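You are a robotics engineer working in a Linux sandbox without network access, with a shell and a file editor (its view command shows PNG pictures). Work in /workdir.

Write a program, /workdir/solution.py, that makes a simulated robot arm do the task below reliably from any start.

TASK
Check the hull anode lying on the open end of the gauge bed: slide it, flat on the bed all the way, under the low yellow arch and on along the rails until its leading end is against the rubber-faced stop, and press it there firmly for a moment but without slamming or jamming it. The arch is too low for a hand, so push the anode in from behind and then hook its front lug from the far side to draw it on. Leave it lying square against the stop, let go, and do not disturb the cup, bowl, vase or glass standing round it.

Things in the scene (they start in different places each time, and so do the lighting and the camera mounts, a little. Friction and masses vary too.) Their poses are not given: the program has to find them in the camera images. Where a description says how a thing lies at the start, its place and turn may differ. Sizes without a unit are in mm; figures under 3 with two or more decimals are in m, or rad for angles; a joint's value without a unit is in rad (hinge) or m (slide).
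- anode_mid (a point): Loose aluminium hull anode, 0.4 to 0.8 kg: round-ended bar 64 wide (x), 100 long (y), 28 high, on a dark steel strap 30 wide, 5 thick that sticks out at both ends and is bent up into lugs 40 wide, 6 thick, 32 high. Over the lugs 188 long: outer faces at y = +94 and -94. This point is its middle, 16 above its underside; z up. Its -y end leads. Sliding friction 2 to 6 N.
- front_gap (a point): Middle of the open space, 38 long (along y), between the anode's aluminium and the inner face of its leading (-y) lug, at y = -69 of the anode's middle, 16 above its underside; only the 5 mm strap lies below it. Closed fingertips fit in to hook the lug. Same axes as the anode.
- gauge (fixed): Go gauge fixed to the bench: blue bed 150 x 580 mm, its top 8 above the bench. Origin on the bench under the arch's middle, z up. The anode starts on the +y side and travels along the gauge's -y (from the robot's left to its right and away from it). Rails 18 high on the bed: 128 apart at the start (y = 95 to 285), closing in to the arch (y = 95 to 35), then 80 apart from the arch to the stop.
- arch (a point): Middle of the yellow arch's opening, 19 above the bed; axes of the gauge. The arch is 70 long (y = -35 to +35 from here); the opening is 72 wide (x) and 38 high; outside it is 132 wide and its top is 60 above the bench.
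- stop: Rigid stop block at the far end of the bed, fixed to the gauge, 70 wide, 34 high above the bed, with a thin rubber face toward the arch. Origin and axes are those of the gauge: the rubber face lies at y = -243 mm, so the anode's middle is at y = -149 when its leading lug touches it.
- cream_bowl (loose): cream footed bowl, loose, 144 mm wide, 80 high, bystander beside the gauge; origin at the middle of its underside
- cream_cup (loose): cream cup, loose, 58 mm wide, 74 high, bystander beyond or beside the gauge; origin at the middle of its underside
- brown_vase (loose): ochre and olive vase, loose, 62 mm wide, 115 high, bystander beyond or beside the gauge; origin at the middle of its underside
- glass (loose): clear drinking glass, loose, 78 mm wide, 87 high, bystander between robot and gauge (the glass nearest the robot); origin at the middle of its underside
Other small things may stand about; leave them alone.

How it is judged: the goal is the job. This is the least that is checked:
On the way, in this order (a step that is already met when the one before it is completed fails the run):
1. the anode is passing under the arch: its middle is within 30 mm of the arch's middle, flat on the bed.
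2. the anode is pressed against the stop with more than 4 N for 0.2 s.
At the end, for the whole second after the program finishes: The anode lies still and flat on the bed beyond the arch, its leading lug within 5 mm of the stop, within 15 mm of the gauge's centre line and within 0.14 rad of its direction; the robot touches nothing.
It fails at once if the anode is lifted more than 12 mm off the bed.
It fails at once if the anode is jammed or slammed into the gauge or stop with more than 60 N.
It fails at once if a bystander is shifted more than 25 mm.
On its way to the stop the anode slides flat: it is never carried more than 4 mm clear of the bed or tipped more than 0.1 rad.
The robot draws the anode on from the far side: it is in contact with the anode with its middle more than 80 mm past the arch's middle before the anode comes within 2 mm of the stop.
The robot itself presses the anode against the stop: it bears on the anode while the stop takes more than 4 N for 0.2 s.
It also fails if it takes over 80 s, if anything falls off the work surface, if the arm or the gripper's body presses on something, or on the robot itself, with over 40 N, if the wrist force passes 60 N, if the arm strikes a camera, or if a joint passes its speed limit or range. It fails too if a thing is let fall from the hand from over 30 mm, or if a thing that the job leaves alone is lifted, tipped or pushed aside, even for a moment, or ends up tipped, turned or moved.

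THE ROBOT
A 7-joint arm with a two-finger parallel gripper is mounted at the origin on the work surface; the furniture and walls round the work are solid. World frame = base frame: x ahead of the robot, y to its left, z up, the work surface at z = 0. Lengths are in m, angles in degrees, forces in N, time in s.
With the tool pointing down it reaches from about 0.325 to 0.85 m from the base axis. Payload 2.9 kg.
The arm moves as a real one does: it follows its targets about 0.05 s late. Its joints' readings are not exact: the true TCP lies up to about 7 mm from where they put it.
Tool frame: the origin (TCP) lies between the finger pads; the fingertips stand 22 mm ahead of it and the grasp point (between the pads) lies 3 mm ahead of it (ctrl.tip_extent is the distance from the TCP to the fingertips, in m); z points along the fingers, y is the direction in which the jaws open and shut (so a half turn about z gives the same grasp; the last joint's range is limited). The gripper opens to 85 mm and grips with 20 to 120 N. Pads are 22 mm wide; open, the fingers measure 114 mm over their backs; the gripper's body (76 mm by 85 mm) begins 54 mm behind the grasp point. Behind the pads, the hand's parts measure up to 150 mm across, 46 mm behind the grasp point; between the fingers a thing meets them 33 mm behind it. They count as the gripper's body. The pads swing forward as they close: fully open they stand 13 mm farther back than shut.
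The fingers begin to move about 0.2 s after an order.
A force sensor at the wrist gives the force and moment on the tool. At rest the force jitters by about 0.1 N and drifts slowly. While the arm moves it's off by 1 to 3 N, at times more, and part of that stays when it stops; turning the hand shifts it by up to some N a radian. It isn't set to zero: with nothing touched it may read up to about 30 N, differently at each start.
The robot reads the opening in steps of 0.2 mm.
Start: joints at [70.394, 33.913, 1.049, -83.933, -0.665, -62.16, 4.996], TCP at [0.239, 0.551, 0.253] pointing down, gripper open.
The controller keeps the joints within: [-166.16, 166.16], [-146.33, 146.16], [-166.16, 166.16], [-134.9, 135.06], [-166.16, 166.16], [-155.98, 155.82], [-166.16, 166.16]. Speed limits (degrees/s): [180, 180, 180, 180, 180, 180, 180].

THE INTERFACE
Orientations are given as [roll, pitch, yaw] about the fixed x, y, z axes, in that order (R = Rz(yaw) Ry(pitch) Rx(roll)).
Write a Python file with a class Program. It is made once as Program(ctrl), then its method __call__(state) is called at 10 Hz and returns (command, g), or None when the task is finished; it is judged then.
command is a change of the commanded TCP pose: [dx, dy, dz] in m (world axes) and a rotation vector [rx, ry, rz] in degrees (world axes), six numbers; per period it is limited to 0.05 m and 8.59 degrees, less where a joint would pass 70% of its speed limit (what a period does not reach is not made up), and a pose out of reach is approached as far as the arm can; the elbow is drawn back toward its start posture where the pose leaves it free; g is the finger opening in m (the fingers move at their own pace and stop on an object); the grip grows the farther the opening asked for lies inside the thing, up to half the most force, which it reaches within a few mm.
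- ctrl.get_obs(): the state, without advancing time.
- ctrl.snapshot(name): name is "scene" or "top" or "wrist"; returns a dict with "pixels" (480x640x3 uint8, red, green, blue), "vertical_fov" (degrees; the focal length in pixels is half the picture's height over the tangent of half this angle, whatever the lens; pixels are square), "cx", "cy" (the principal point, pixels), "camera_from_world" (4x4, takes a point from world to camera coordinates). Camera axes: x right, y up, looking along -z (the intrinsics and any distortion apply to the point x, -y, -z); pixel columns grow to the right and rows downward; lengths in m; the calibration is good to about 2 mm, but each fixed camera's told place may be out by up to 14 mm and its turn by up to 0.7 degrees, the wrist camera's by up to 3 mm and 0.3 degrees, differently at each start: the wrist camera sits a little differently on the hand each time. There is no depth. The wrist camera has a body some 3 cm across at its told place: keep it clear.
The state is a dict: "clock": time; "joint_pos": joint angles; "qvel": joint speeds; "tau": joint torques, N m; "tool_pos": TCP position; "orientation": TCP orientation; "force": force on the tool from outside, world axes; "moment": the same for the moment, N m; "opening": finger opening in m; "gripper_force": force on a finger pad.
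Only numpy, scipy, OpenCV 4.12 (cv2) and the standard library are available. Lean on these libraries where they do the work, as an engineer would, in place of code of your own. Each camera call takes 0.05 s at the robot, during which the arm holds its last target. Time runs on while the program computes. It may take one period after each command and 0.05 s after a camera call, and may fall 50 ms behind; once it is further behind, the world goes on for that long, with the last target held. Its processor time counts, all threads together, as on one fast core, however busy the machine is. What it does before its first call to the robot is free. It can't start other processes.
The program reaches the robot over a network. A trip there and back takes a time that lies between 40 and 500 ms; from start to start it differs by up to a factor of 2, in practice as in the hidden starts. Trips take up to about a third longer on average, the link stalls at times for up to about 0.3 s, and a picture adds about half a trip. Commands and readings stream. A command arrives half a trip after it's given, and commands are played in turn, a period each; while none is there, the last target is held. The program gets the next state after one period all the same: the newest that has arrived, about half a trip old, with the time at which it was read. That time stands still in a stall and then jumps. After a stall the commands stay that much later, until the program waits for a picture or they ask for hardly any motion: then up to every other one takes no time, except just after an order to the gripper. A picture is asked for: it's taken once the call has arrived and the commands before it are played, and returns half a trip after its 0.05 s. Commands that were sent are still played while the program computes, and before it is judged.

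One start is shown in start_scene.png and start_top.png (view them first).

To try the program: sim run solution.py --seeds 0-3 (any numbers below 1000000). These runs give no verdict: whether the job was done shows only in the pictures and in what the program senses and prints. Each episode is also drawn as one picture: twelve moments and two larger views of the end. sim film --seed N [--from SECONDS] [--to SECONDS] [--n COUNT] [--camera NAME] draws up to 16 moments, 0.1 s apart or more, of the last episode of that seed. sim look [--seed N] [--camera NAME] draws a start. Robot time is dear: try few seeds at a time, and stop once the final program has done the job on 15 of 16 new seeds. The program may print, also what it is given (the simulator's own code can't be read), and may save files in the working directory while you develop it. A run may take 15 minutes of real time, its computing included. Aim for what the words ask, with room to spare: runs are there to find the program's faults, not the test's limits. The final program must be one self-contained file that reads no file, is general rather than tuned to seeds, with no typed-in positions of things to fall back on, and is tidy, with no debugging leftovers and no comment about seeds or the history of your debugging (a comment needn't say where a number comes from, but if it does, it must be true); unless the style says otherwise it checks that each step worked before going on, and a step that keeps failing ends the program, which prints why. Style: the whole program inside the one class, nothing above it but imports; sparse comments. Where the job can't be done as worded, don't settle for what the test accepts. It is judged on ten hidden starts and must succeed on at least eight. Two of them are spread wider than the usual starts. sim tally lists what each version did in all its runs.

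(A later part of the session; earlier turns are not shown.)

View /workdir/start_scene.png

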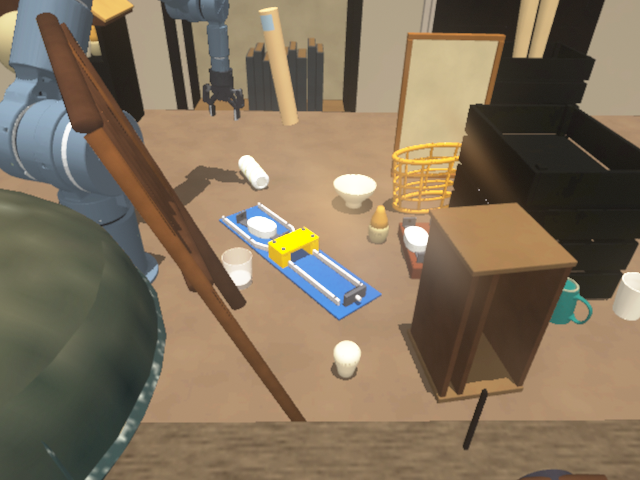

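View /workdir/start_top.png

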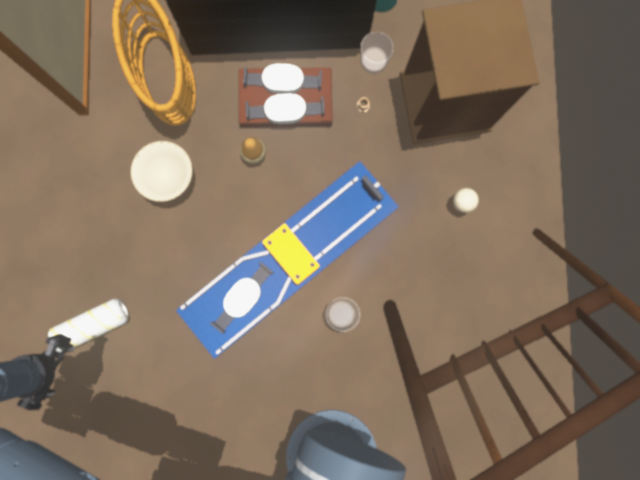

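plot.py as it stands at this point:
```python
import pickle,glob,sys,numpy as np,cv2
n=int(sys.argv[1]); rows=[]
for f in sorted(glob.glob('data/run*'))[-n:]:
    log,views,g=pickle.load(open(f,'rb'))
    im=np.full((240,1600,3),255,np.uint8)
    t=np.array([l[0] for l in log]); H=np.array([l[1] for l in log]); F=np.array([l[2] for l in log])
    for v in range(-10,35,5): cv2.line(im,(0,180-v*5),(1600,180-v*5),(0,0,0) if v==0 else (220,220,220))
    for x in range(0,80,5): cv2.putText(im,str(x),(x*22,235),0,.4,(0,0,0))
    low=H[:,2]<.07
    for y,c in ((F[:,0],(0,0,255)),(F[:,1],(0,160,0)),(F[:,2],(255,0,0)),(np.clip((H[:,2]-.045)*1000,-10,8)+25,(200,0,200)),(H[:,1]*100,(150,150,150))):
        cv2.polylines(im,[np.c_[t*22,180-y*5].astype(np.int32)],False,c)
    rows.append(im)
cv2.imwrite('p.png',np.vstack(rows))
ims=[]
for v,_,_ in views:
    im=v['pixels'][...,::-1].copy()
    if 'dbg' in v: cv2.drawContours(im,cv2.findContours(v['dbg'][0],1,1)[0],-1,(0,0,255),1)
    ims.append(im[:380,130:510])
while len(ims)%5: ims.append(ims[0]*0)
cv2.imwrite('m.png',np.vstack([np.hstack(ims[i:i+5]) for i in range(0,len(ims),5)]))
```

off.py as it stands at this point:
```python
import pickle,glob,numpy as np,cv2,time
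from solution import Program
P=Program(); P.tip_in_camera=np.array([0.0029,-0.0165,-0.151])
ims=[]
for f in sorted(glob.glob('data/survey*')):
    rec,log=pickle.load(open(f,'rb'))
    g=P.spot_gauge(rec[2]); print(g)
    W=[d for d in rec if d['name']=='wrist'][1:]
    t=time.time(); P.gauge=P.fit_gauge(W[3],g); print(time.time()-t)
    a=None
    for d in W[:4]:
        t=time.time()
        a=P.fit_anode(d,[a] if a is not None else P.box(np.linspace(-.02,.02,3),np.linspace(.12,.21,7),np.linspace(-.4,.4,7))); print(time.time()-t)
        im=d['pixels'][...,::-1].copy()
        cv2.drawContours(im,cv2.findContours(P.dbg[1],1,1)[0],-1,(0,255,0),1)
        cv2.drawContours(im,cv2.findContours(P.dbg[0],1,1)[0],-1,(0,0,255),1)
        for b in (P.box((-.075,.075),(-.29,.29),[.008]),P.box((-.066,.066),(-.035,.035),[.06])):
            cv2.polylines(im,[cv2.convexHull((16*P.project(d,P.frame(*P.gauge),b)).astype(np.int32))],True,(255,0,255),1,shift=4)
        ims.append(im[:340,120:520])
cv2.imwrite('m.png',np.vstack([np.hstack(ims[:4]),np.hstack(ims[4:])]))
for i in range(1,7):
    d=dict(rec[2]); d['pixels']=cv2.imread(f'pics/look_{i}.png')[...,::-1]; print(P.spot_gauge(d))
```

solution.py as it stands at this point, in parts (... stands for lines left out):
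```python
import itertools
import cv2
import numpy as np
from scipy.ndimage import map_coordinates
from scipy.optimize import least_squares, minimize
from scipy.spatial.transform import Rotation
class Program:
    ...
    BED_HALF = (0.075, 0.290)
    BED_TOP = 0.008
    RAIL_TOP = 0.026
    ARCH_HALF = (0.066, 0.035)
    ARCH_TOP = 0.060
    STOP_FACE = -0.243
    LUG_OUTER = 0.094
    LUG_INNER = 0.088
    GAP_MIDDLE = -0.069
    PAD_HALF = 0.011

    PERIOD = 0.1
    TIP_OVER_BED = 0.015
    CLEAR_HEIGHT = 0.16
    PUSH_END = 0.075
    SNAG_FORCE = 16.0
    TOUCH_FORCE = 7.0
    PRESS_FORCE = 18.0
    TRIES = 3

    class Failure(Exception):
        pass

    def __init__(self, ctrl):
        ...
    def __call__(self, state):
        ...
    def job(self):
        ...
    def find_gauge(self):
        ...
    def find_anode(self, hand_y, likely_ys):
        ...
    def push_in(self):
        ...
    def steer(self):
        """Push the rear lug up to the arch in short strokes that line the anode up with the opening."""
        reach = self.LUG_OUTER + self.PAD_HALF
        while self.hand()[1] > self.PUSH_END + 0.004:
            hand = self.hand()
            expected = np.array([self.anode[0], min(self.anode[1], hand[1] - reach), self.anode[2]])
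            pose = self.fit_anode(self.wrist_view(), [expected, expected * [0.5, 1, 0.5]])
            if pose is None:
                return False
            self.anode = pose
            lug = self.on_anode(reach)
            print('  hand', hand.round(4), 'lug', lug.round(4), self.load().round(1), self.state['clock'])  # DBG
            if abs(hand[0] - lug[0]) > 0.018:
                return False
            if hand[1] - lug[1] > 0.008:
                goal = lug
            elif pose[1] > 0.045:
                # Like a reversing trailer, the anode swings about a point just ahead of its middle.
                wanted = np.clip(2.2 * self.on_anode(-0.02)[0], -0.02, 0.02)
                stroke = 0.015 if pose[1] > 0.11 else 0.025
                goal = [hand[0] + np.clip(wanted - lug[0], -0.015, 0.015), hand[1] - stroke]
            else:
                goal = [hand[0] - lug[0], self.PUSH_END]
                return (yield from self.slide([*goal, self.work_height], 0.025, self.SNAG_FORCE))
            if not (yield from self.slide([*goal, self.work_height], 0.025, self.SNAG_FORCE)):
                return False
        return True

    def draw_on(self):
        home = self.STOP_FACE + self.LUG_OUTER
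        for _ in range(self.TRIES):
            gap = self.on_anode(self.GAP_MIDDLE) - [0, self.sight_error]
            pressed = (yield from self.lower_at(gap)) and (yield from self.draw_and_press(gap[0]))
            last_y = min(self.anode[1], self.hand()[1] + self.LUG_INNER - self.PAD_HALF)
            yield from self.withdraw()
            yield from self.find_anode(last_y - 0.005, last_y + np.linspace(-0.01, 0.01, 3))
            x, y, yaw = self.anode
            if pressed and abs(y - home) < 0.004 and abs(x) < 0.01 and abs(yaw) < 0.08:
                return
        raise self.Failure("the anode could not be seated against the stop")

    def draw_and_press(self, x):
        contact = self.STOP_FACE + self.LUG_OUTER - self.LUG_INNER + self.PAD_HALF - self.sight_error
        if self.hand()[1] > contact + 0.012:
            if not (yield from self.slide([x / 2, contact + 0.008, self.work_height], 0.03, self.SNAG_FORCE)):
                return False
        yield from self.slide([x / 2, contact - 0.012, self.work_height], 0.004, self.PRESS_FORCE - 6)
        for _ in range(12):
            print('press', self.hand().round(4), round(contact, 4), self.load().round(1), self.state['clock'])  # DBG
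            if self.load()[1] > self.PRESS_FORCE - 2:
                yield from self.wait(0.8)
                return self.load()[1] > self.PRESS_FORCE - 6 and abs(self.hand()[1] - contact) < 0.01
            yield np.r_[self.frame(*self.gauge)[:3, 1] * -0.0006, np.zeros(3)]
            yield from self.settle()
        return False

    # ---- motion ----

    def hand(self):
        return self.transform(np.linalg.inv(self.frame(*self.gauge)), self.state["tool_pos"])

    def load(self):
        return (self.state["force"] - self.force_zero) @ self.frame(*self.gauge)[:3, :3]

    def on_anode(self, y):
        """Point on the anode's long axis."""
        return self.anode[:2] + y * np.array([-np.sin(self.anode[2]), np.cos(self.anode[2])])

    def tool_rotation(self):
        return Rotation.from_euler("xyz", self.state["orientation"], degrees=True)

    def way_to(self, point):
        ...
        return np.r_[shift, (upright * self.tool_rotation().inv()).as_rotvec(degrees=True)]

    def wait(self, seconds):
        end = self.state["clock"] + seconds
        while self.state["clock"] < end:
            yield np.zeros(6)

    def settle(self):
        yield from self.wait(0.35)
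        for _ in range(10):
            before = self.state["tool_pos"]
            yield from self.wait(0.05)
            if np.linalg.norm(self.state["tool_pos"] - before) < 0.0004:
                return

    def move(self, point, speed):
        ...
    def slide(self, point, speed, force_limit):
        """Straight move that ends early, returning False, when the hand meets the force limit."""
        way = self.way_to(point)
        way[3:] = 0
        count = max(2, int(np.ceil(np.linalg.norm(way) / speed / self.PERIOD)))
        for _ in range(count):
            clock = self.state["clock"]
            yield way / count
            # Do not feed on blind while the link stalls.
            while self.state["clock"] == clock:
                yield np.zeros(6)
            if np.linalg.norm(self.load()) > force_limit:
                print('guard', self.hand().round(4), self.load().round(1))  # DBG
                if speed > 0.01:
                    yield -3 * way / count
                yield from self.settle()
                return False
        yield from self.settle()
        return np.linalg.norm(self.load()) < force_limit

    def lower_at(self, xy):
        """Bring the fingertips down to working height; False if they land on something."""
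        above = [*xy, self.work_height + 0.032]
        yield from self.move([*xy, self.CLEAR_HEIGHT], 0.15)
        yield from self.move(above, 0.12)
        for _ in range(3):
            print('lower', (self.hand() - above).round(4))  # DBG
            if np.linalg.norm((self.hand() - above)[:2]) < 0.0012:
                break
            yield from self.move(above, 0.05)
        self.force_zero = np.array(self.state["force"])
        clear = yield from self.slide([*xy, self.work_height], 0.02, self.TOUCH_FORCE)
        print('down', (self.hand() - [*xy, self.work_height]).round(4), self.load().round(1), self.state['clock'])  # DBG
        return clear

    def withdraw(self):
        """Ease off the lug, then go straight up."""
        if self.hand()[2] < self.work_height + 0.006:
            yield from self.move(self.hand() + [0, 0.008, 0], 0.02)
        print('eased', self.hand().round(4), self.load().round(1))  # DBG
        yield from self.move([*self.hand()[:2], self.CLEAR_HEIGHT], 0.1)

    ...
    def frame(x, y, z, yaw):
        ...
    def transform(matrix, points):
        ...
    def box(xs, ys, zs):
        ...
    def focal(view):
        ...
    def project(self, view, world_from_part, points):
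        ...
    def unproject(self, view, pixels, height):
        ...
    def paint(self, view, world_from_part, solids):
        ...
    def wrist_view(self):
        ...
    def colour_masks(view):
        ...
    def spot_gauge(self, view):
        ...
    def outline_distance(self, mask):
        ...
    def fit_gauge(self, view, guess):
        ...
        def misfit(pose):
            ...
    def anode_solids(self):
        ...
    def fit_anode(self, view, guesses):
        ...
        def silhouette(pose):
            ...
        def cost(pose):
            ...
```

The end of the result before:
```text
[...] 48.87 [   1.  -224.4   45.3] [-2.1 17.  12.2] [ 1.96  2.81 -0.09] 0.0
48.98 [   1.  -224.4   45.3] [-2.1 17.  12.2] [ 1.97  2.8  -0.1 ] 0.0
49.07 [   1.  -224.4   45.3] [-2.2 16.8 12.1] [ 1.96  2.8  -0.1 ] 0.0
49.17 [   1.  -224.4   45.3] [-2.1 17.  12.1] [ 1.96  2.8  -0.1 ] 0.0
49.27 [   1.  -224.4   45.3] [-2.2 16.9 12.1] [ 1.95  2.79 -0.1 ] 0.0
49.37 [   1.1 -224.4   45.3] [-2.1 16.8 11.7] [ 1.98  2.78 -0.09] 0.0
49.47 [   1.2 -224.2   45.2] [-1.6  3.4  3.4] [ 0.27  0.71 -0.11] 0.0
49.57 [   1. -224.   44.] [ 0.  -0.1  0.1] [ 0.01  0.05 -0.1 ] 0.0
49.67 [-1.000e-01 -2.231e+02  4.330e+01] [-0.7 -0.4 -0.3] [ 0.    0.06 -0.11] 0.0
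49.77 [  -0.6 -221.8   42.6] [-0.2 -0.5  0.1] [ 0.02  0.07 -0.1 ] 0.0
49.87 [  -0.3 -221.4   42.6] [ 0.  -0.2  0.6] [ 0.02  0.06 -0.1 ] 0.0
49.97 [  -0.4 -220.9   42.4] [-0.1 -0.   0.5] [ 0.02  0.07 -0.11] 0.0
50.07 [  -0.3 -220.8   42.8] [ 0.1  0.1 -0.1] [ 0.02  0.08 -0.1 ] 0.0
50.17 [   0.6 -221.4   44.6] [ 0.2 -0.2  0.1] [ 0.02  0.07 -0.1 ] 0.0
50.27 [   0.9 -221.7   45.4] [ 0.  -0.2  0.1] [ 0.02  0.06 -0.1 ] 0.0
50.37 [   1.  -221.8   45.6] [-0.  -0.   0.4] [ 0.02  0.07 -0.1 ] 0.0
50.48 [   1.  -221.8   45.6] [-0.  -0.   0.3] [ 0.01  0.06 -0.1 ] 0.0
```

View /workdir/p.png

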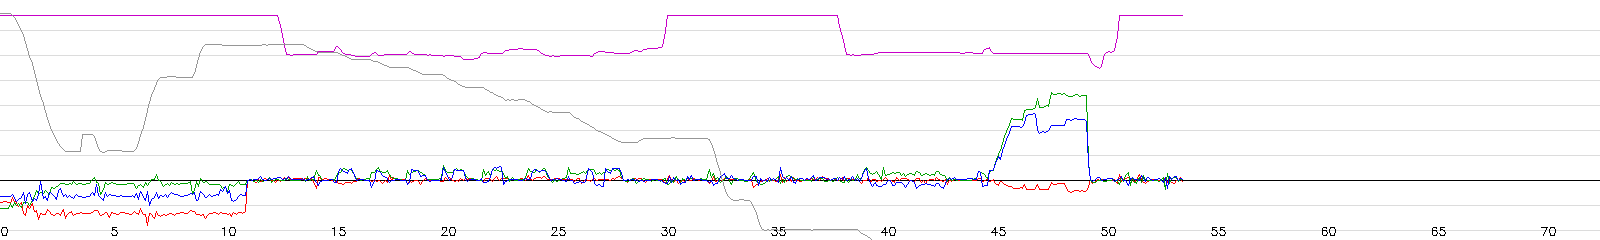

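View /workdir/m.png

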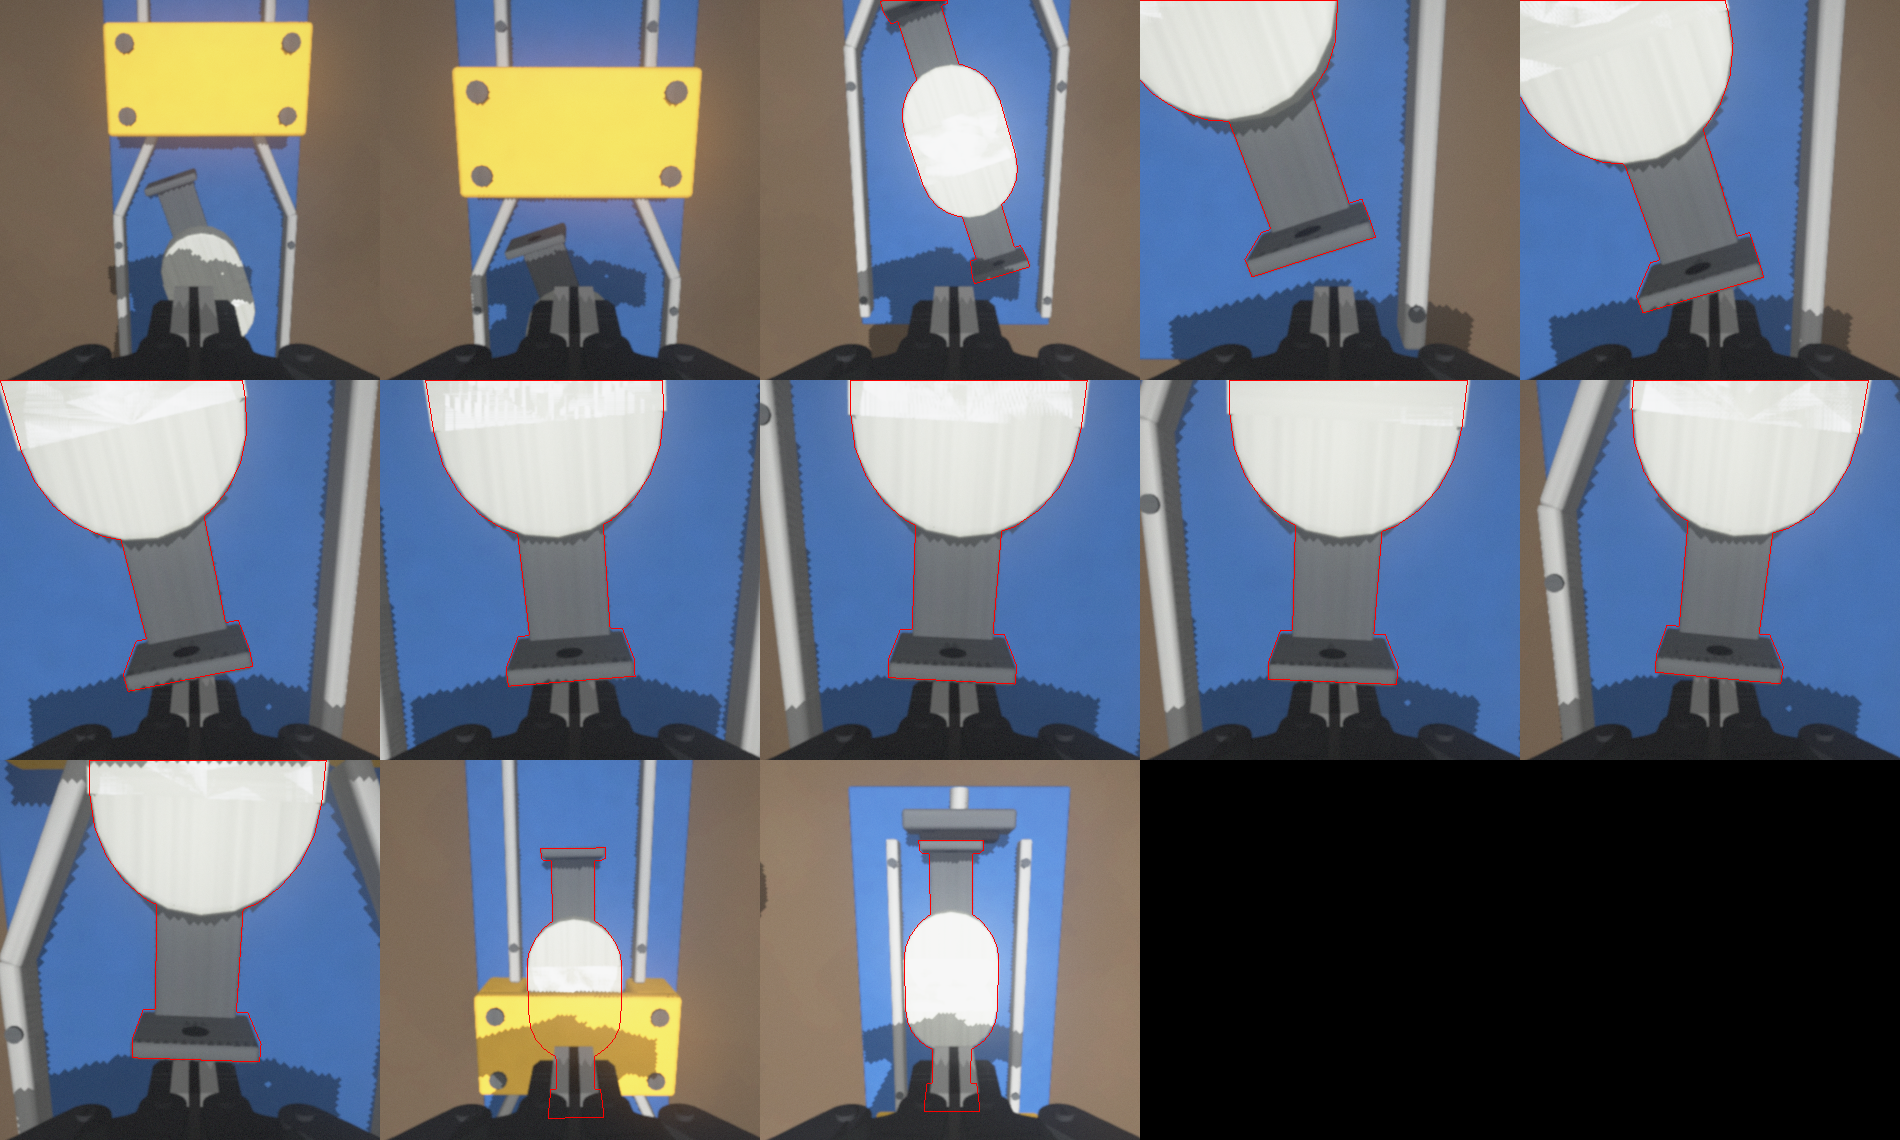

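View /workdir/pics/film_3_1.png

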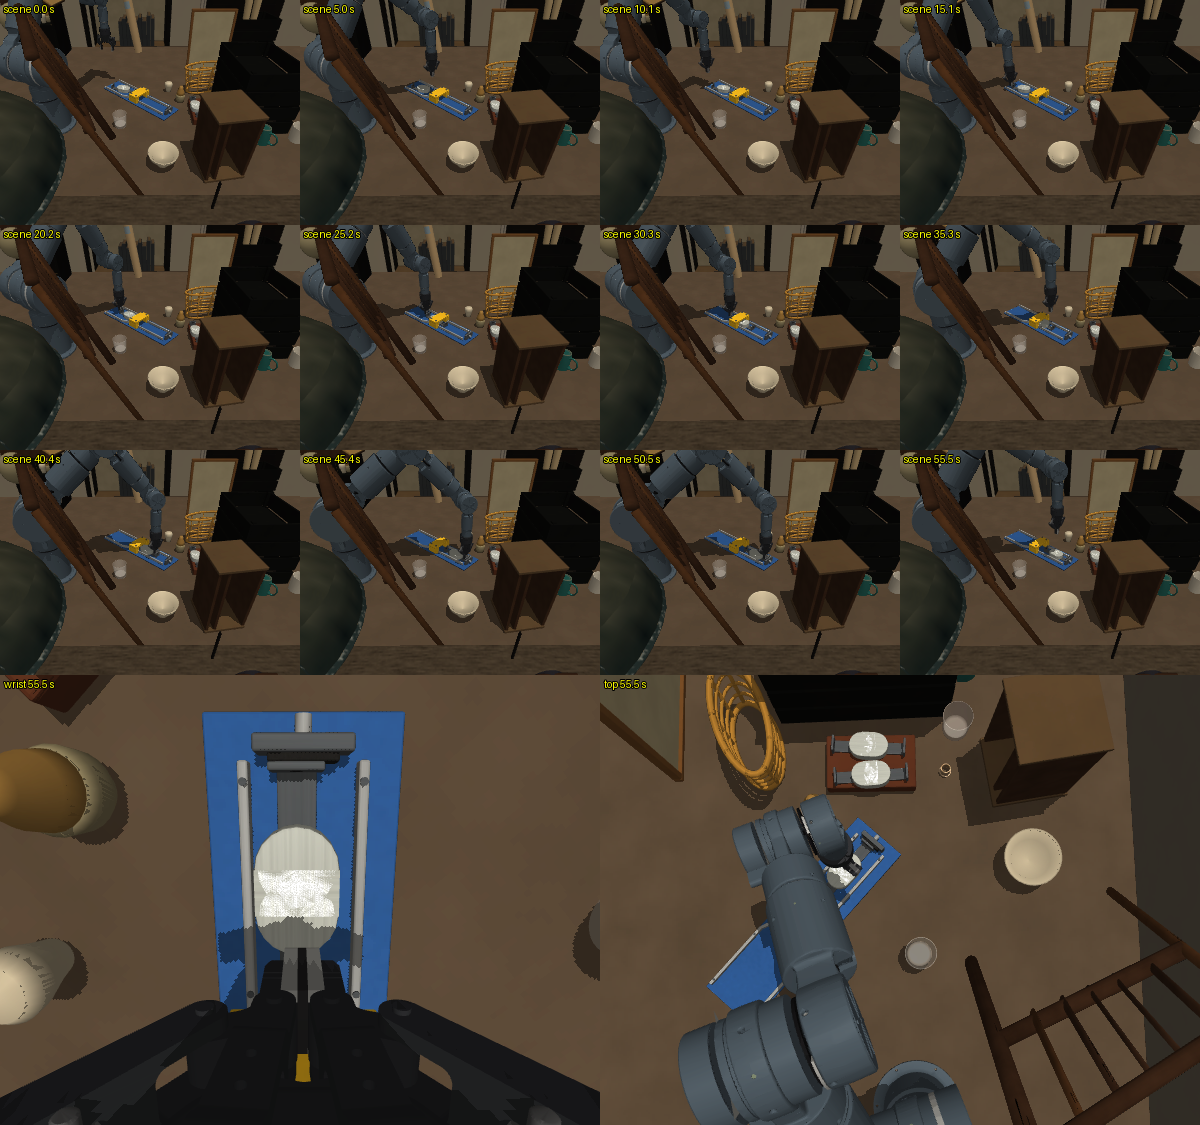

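```bash
cd /workdir; python3 - <<'E'
s=open('solution.py').read()
def rep(a,b):
    global s
    assert s.count(a)==1,a
    s=s.replace(a,b)
rep("TIP_OVER_BED = 0.015","TIP_OVER_BED = 0.017")
rep("CLEAR_HEIGHT = 0.16","CLEAR_HEIGHT = 0.12")
rep("PRESS_FORCE = 18.0","PRESS_FORCE = 20.0")
rep('''                wanted = np.clip(2.2 * self.on_anode(-0.02)[0], -0.02, 0.02)
                stroke = 0.015 if pose[1] > 0.11 else 0.025
                goal = [hand[0] + np.clip(wanted - lug[0], -0.015, 0.015), hand[1] - stroke]
''','''                wanted = np.clip(2.4 * self.on_anode(-0.01)[0], -0.022, 0.022)
                swing = np.clip(wanted - lug[0], -0.02, 0.02)
                goal = [hand[0] + swing, hand[1] - (0.012 if abs(swing) > 0.01 else 0.025)]
''')
a=s.index("    def draw_on(self)"); b=s.index("    # ---- motion")
s=s[:a]+'''    def draw_on(self):
        hook_to_middle = self.LUG_INNER - self.PAD_HALF + self.sight_error
        seat = self.STOP_FACE + self.LUG_OUTER - hook_to_middle
        for _ in range(self.TRIES):
            gap = self.on_anode(self.GAP_MIDDLE) - [0, self.sight_error]
            short_of_seat = [0, min(gap[1], seat + 0.008), self.work_height]
            pressed = ((yield from self.lower_at(gap))
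                       and (yield from self.slide(short_of_seat, 0.035, self.SNAG_FORCE))
                       and (yield from self.press(seat)))
            felt = min(self.anode[1], self.hand()[1] + hook_to_middle)
            yield from self.withdraw()
            yield from self.find_anode(felt - 0.005, felt + np.linspace(-0.01, 0.01, 3))
            x, y, yaw = self.anode
            print('final felt', round(felt, 4), 'seen', self.anode.round(4))  # DBG
            if pressed and y - felt < 0.0035 and abs(x) < 0.012 and abs(yaw) < 0.08:
                return
        raise self.Failure("the anode could not be seated against the stop")

    def press(self, seat):
        """Creep onto the stop and hold the press for a second; True if that was at the seat."""
        axes = self.frame(*self.gauge)[:3, :3]
        held, raised = 0, 0.0
        for _ in range(100):
            _, along, up = self.load()
            held = held + 1 if along > 0.8 * self.PRESS_FORCE else 0
            if held * self.PERIOD > 1:
                print('pressed', self.hand().round(4), round(seat, 4), self.load().round(1), raised, self.state['clock'])  # DBG
                return abs(self.hand()[1] - seat) < 0.008
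            if self.hand()[1] < seat - 0.012 or np.linalg.norm(self.load()) > 1.7 * self.PRESS_FORCE:
                break
            advance = np.clip(4e-5 * (self.PRESS_FORCE - along), -0.0005, 0.0005)
            # The arm sags under load; bearing down would leave the force in the bed's friction.
            lift = np.clip(raised + 2e-5 * (up - 3), 0, 0.003) - raised
            raised += lift
            yield from self.feed(np.r_[axes @ [0, -advance, lift], np.zeros(3)])
        return False

'''+s[b:]
rep('''            clock = self.state["clock"]
            yield way / count
            # Do not feed on blind while the link stalls.
            while self.state["clock"] == clock:
                yield np.zeros(6)
''','''            yield from self.feed(way / count)
''')
rep('''                if speed > 0.01:
                    yield -3 * way / count
''','''                yield -2 * way / count
''')
rep('''    def settle(self):''','''    def feed(self, command):
        """Send one step, then hold still for as long as the link stalls."""
        clock = self.state["clock"]
        yield command
        while self.state["clock"] == clock:
            yield np.zeros(6)

    def settle(self):''')
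rep('''            yield from self.move(self.hand() + [0, 0.008, 0], 0.02)
''','''            wind_up = np.clip(self.load()[1] / 3500, 0, 0.006)
            yield from self.move(self.hand() + [0, 0.006 + wind_up, 0], 0.02)
''')
rep("self.work_height + 0.032]","self.work_height + 0.028]")
open('solution.py','w').write(s)
E
sim run solution.py --seeds 2-4; python3 plot.py 3
```

View /workdir/p.png

```text
seed 2: ran (58.44 s)
  peaks (forces smoothed over 0.04 s; joint_speed as a share of its limit): {'wrist_N': 18.93, 'joint_speed': 0.14}
  printed:
    gauge [ 0.5749  0.0912 -0.0078  0.5729] [0.5  0.7  1.46]
    gauge [ 0.5747  0.092  -0.008   0.5743] [0.64 0.9  1.36]
    anode [0.0019 0.16   0.2129] 0.976 19077
    lower [-0.0017 -0.0002 -0.0028]
    lower [0.0014 0.0008 0.0028]
    lower [ 0.0012 -0.0015  0.0006]
    down [-0.0009  0.0008 -0.0009] [0.2 0.1 0.2] 17.8417
    anode [0.0026 0.1607 0.2192] 0.981 33460
      hand [-0.0246  0.2791  0.0461] lug [-0.0202  0.2631] [0.2 0.1 0.2] 17.8417
    anode [0.0027 0.1605 0.22  ] 0.982 41804
      hand [-0.0202  0.263   0.0472] lug [-0.0202  0.263 ] [-0.1  0.3 -0.1] 19.325
    anode [0.0061 0.1471 0.0857] 0.984 40781
      hand [0.0003 0.2507 0.0472] lug [-0.0029  0.2518] [-0.   0.3 -0.4] 21.1583
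    anode [ 0.0084  0.1353 -0.0928] 0.983 40934
      hand [0.0199 0.2387 0.047 ] lug [0.0181 0.2399] [-0.1  0.4 -0.1] 22.9417
    anode [ 0.007   0.1099 -0.0847] 0.983 40805
      hand [0.0187 0.2135 0.0473] lug [0.0159 0.2145] [ 0.1  0.3 -0.2] 25.0167
    anode [ 0.0056  0.0846 -0.0838] 0.983 41033
      hand [0.0175 0.1883 0.0467] lug [0.0144 0.1893] [-0.1 -0.1 -0.3] 26.9
    anode [ 0.0042  0.0602 -0.0787] 0.983 40816
      hand [0.0158 0.1639 0.0475] lug [0.0124 0.1649] [ 0.1  0.1 -0.2] 28.775
    anode [ 0.0026  0.0345 -0.0411] 0.988 37262
      hand [0.0109 0.1382 0.047 ] lug [0.007  0.1394] [-0.3  0.2 -0.2] 30.6583
    eased [0.0037 0.082  0.0462] [ 0.   0.1 -0.1]
    anode [-0.0003 -0.0284 -0.0012] 0.976 7359
    felt -0.02984374184843995 seen [-0.00031063 -0.02844553 -0.00116257]
    lower [-0.0002  0.0005 -0.0016]
    down [ 0.0003 -0.0005  0.0021] [ 0.1 -0.3  0.4] 43.8833
    pressed [ 0.0009 -0.2257  0.0482] -0.2274 [ 0.5 18.   4.3] 0.0024209213700399144 52.3833
    eased [-2.00e-04 -2.22e-01  5.00e-02] [ 0.3 -0.1  0.1]
    anode [ 0.0046 -0.1475 -0.005 ] 0.982 13073
    final felt -0.1473 seen [ 0.0046 -0.1475 -0.005 ]
    Done: the anode was pressed against the stop and lies there.
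seed 3: ran (54.78 s, 0.06 s of it while the program computed)
  peaks (forces smoothed over 0.04 s; joint_speed as a share of its limit): {'wrist_N': 19.07, 'joint_speed': 0.12}
  printed:
    gauge [ 0.5646  0.0604 -0.0055  0.7226] [0.36 0.69 1.41]
    gauge [ 0.5644  0.0608 -0.006   0.7259] [0.59 0.91 1.37]
    anode [-0.0053  0.1557  0.2435] 0.975 19249
    lower [-0.0018  0.0009 -0.0028]
    lower [ 0.0007 -0.0013  0.0025]
    lower [0.001  0.0002 0.0002]
    down [-0.0003  0.0003 -0.0006] [ 0.1 -0.1  0. ] 15.8417
    anode [-0.0052  0.1562  0.2461] 0.98 34208
      hand [-0.0347  0.2735  0.0464] lug [-0.0307  0.258 ] [ 0.1 -0.1  0. ] 15.8417
    anode [-0.0044  0.1533  0.2494] 0.984 41475
      hand [-0.0307  0.257   0.0473] lug [-0.0303  0.255 ] [ 0.1 -0.3 -0.4] 17.2667
    anode [-0.0007  0.1397  0.109 ] 0.984 39924
      hand [-0.0101  0.2455  0.0471] lug [-0.0121  0.2441] [0.2 0.6 0.1] 18.975
    anode [ 0.0008  0.1275 -0.0097] 0.984 39822
      hand [0.0028 0.2333 0.047 ] lug [0.0018 0.2325] [-0.   0.8  0.4] 20.5083
    anode [ 0.0012  0.1021 -0.0036] 0.984 39767
      hand [0.0017 0.2084 0.0469] lug [0.0016 0.2071] [0.1 0.  0.2] 22.425
    anode [ 0.0023  0.0772 -0.0129] 0.985 39567
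      hand [0.0037 0.1834 0.0473] lug [0.0036 0.1822] [0.4 0.3 0. ] 24.25
    anode [ 0.0033  0.0521 -0.0134] 0.984 39719
      hand [0.0053 0.1584 0.047 ] lug [0.0047 0.1571] [ 0.2  0.5 -0.3] 26.0833
    anode [ 0.0037  0.0272 -0.0382] 0.987 32586
      hand [0.0081 0.1332 0.047 ] lug [0.0077 0.1321] [-0.2 -0.1 -0.2] 28.025
    eased [-0.0003  0.082   0.046 ] [-0.1  0.1  0.2]
    anode [ 0.0011 -0.0302  0.0227] 0.972 7566
    felt -0.029857122062244293 seen [ 0.00112235 -0.03022996  0.02271646]
    lower [-0.0007 -0.0003  0.0012]
    down [-0.0003 -0.0004 -0.0004] [-0.  -0.3  0.5] 41.2917
    pressed [ 0.0004 -0.2234  0.0474] -0.2256 [-1.9 18.   5.7] 0.0020059388422981974 48.9
    eased [ 0.0003 -0.2187  0.0494] [-0.3 -0.  -0.1]
    anode [ 0.001  -0.1477 -0.0015] 0.979 13376
    final felt -0.1468 seen [ 0.001  -0.1477 -0.0015]
    Done: the anode was pressed against the stop and lies there.
seed 4: ran (55.09 s)
  peaks (forces smoothed over 0.04 s; joint_speed as a share of its limit): {'wrist_N': 19.04, 'joint_speed': 0.13}
  printed:
    gauge [ 0.5409  0.0585 -0.009   0.5751] [0.46 0.92 1.7 ]
    gauge [ 0.5403  0.059  -0.0094  0.5784] [0.62 0.9  1.89]
    anode [0.0036 0.1548 0.2477] 0.973 19156
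    lower [-0.0015  0.0005 -0.0026]
    lower [ 0.0015 -0.0002  0.0025]
    lower [ 0.0001 -0.0006  0.0003]
    down [-0.      0.0006 -0.0006] [-0.3 -0.3 -0. ] 16.0333
    anode [0.0042 0.1553 0.2527] 0.979 34091
      hand [-0.0261  0.2727  0.0464] lug [-0.022  0.257] [-0.3 -0.3 -0. ] 16.0333
    anode [0.0051 0.1525 0.2414] 0.982 41182
      hand [-0.022   0.2567  0.0473] lug [-0.02    0.2545] [-0.2  0.2 -0.1] 17.5167
    anode [0.0089 0.1382 0.1043] 0.981 39561
      hand [-0.0016  0.2446  0.0471] lug [-0.002   0.2426] [-0.3 -0.4 -0.3] 19.2917
    anode [ 0.0117  0.126  -0.0753] 0.981 39549
      hand [0.0184 0.2325 0.047 ] lug [0.0196 0.2307] [-0.4  0.1 -0.1] 21.0583
    anode [ 0.0119  0.1005 -0.0875] 0.981 39412
      hand [0.0201 0.2075 0.0472] lug [0.0211 0.2051] [-0.3 -0.2 -0.4] 22.9333
    anode [ 0.0114  0.0757 -0.1106] 0.981 39619
      hand [0.0215 0.1825 0.0468] lug [0.023  0.1801] [-0.3 -0.  -0. ] 24.8167
    anode [ 0.0061  0.0507 -0.1602] 0.982 39588
      hand [0.0205 0.1575 0.0474] lug [0.0229 0.1543] [-0.1 -0.1 -0.1] 26.7
    anode [ 0.004   0.0388 -0.0469] 0.982 39049
      hand [0.0074 0.1456 0.0464] lug [0.0089 0.1437] [-0.4  0.6 -1.3] 28.2917
    eased [-0.0014  0.0817  0.0471] [-0.2 -0.1 -0.2]
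    anode [ 0.0021 -0.031   0.027 ] 0.969 7697
    felt -0.030147260472537588 seen [ 0.00210513 -0.03101854  0.02698446]
    lower [-0.0003 -0.0001 -0.0002]
    down [ 0.0001 -0.0001  0.0017] [ 0.4 -0.   0.3] 41.3417
    pressed [ 0.0011 -0.2228  0.0484] -0.2251 [-0.1 18.2  5.2] 0.002115423780325678 49.15
    eased [ 0.0003 -0.2184  0.0498] [ 0.2  0.1 -0.1]
    anode [ 0.003  -0.1477 -0.0064] 0.979 13173
    final felt -0.1467 seen [ 0.003  -0.1477 -0.0064]
    Done: the anode was pressed against the stop and lies there.
seed 2 drawn, picture: /workdir/pics/film_6_2.png
seed 3 drawn, picture: /workdir/pics/film_6_3.png
seed 4 drawn, picture: /workdir/pics/film_6_4.png
3 run
```

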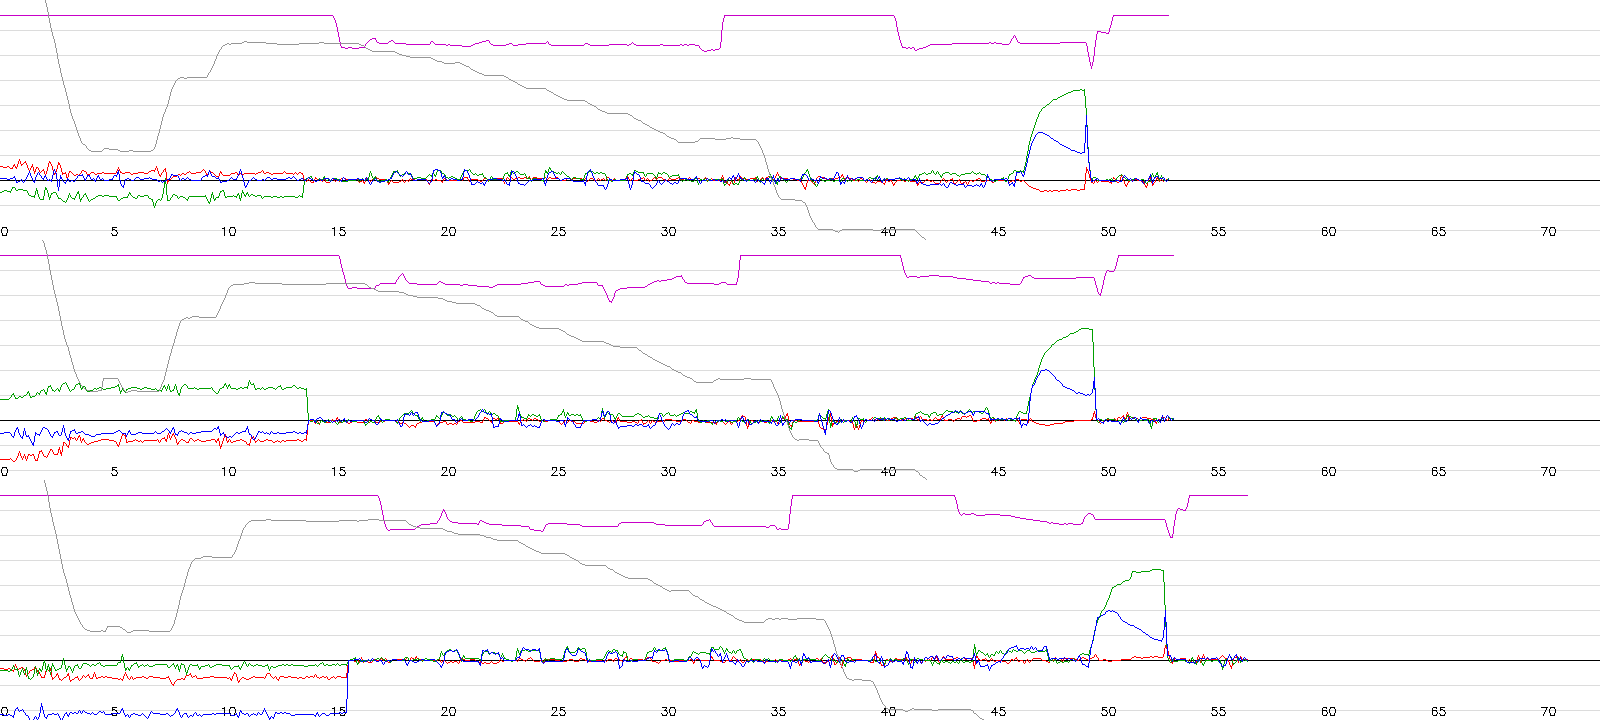

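```bash
cd /workdir; sim film --seed 4 --from 40 --to 52 --n 4 --camera top; sim film --seed 4 --from 40 --to 52 --n 4 --camera scene; ls -t pics | head -3
```

View /workdir/pics/film_6_4.png

```text
picture: /workdir/pics/part_0_4.png
picture: /workdir/pics/part_1_4.png
part_1_4.png
part_0_4.png
film_6_4.png
```

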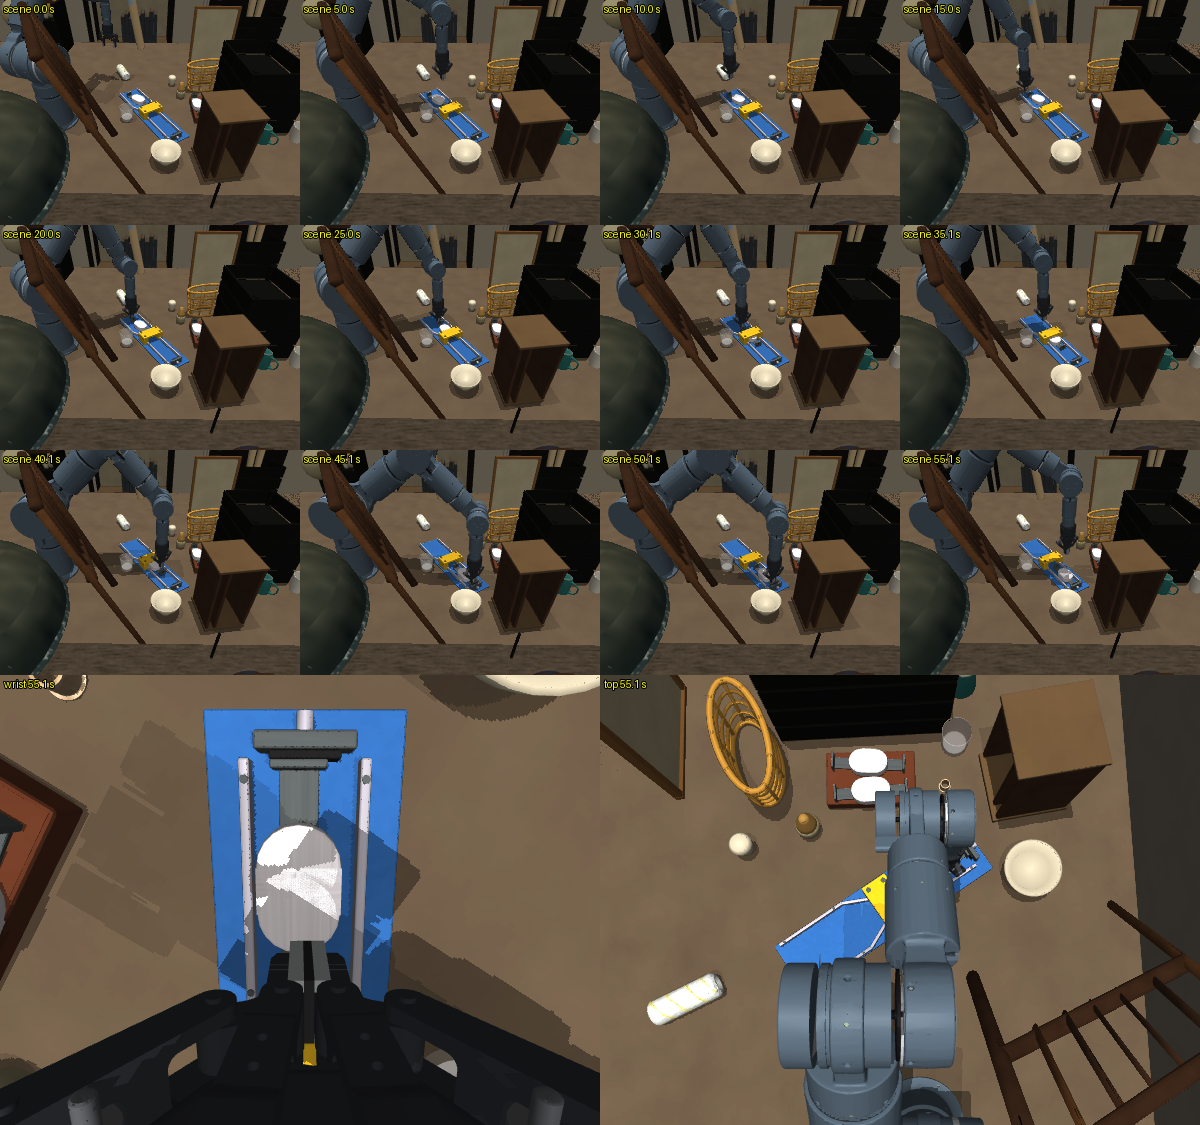

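View /workdir/pics/part_0_4.png

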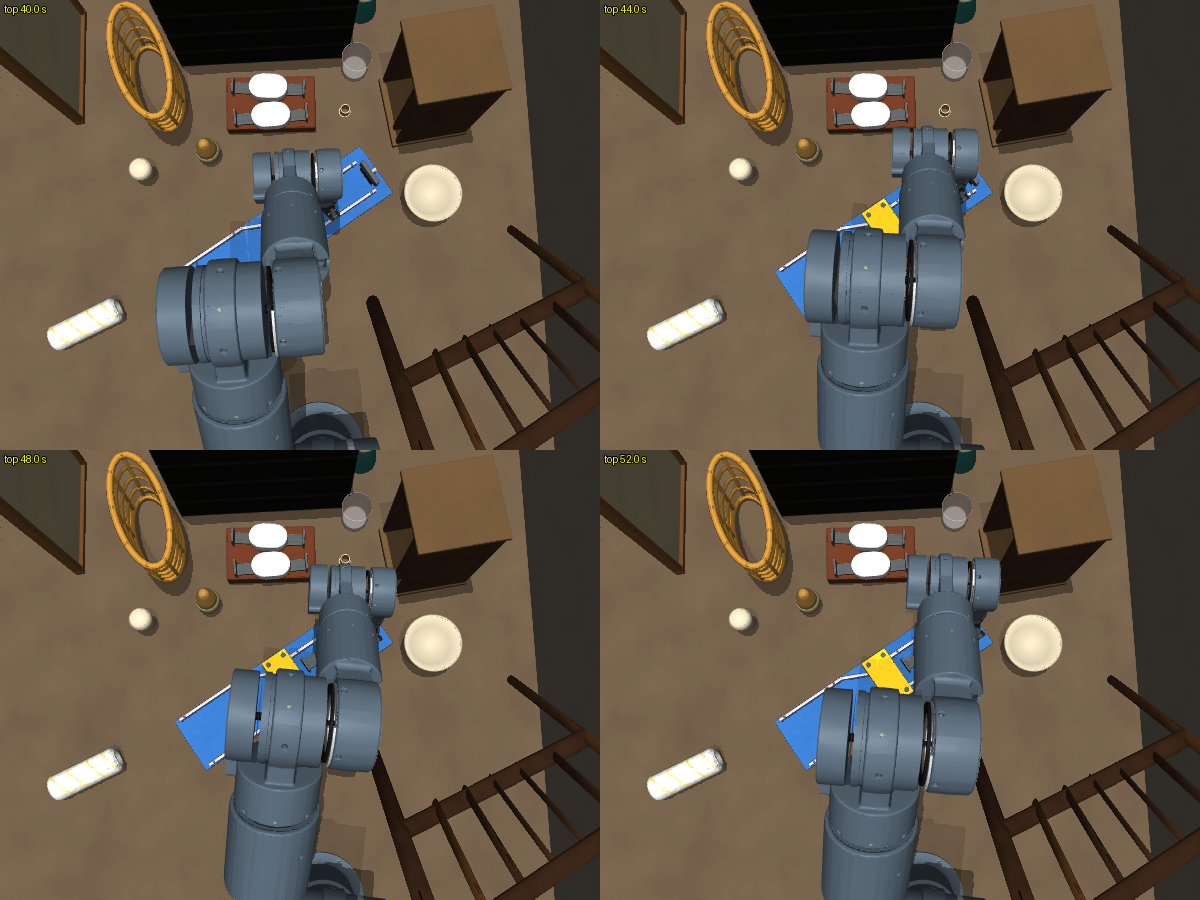

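```bash
cd /workdir; python3 - <<'E'
s=open('solution.py').read()
def rep(a,b):
    global s
    assert s.count(a)==1,a
    s=s.replace(a,b)
rep('''                # Like a reversing trailer, the anode swings about a point just ahead of its middle.
                wanted = np.clip(2.4 * self.on_anode(-0.01)[0], -0.022, 0.022)
''','''                # As with a reversing trailer, the rear swings out to head the middle for the centre line.
                pivot = self.on_anode(-0.015)[0]
                wanted = pivot + np.clip(2.2 * pivot, -0.017, 0.017)
''')
rep("self.work_height + 0.028]","self.work_height + 0.026]")
rep('''        for _ in range(3):
            print('lower', (self.hand() - above).round(4))  # DBG
            if np.linalg.norm((self.hand() - above)[:2]) < 0.0012:
                break
            yield from self.move(above, 0.05)
''','''        print('lower', (self.hand() - above).round(4))  # DBG
        if np.linalg.norm((self.hand() - above)[:2]) > 0.0025:
            yield from self.move(above, 0.05)
''')
rep("self.work_height], 0.02, self.TOUCH_FORCE","self.work_height], 0.013, self.TOUCH_FORCE")
open('solution.py','w').write(s)
E
for s in $(seq 10 33); do sim look --seed $s --camera top; done | sed 's/picture: //' > looks.txt
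python3 - <<'E'
import pickle,glob,numpy as np,cv2,types
from solution import Program
P=Program(types.SimpleNamespace(tip_extent=.022))
rec,_=pickle.load(open(sorted(glob.glob('data/survey*'))[0],'rb'))
ims=[]
for i,f in enumerate(open('looks.txt').read().split()):
    d=dict(rec[2]); im=cv2.imread(f); d['pixels']=im[...,::-1]; print(i+10,np.round(P.spot_gauge(d),3)); ims.append(im[90:400,90:480])
cv2.imwrite('m.png',cv2.resize(np.vstack([np.hstack(ims[i:i+6]) for i in range(0,24,6)]),None,fx=.85,fy=.85))
E
```

View /workdir/m.png

```text
10 [0.547 0.146 0.    0.602]
11 [0.428 0.045 0.    0.528]
12 [0.489 0.114 0.    0.555]
13 [0.513 0.058 0.    0.627]
14 [0.445 0.119 0.    0.793]
15 [0.473 0.232 0.    0.55 ]
16 [0.489 0.106 0.    0.556]
17 [0.513 0.151 0.    0.661]
18 [0.463 0.244 0.    0.653]
19 [0.436 0.249 0.    0.567]
20 [0.529 0.083 0.    0.594]
21 [0.501 0.091 0.    0.531]
22 [0.474 0.032 0.    0.712]
23 [0.539 0.108 0.    0.536]
24 [0.516 0.117 0.    0.681]
25 [0.472 0.241 0.    0.57 ]
26 [0.456 0.126 0.    0.746]
27 [0.432 0.137 0.    0.606]
28 [0.509 0.193 0.    0.823]
29 [0.418 0.09  0.    0.609]
30 [0.457 0.094 0.    0.691]
31 [0.481 0.104 0.    0.667]
32 [0.416 0.121 0.    0.631]
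33 [0.436 0.209 0.    0.613]
```

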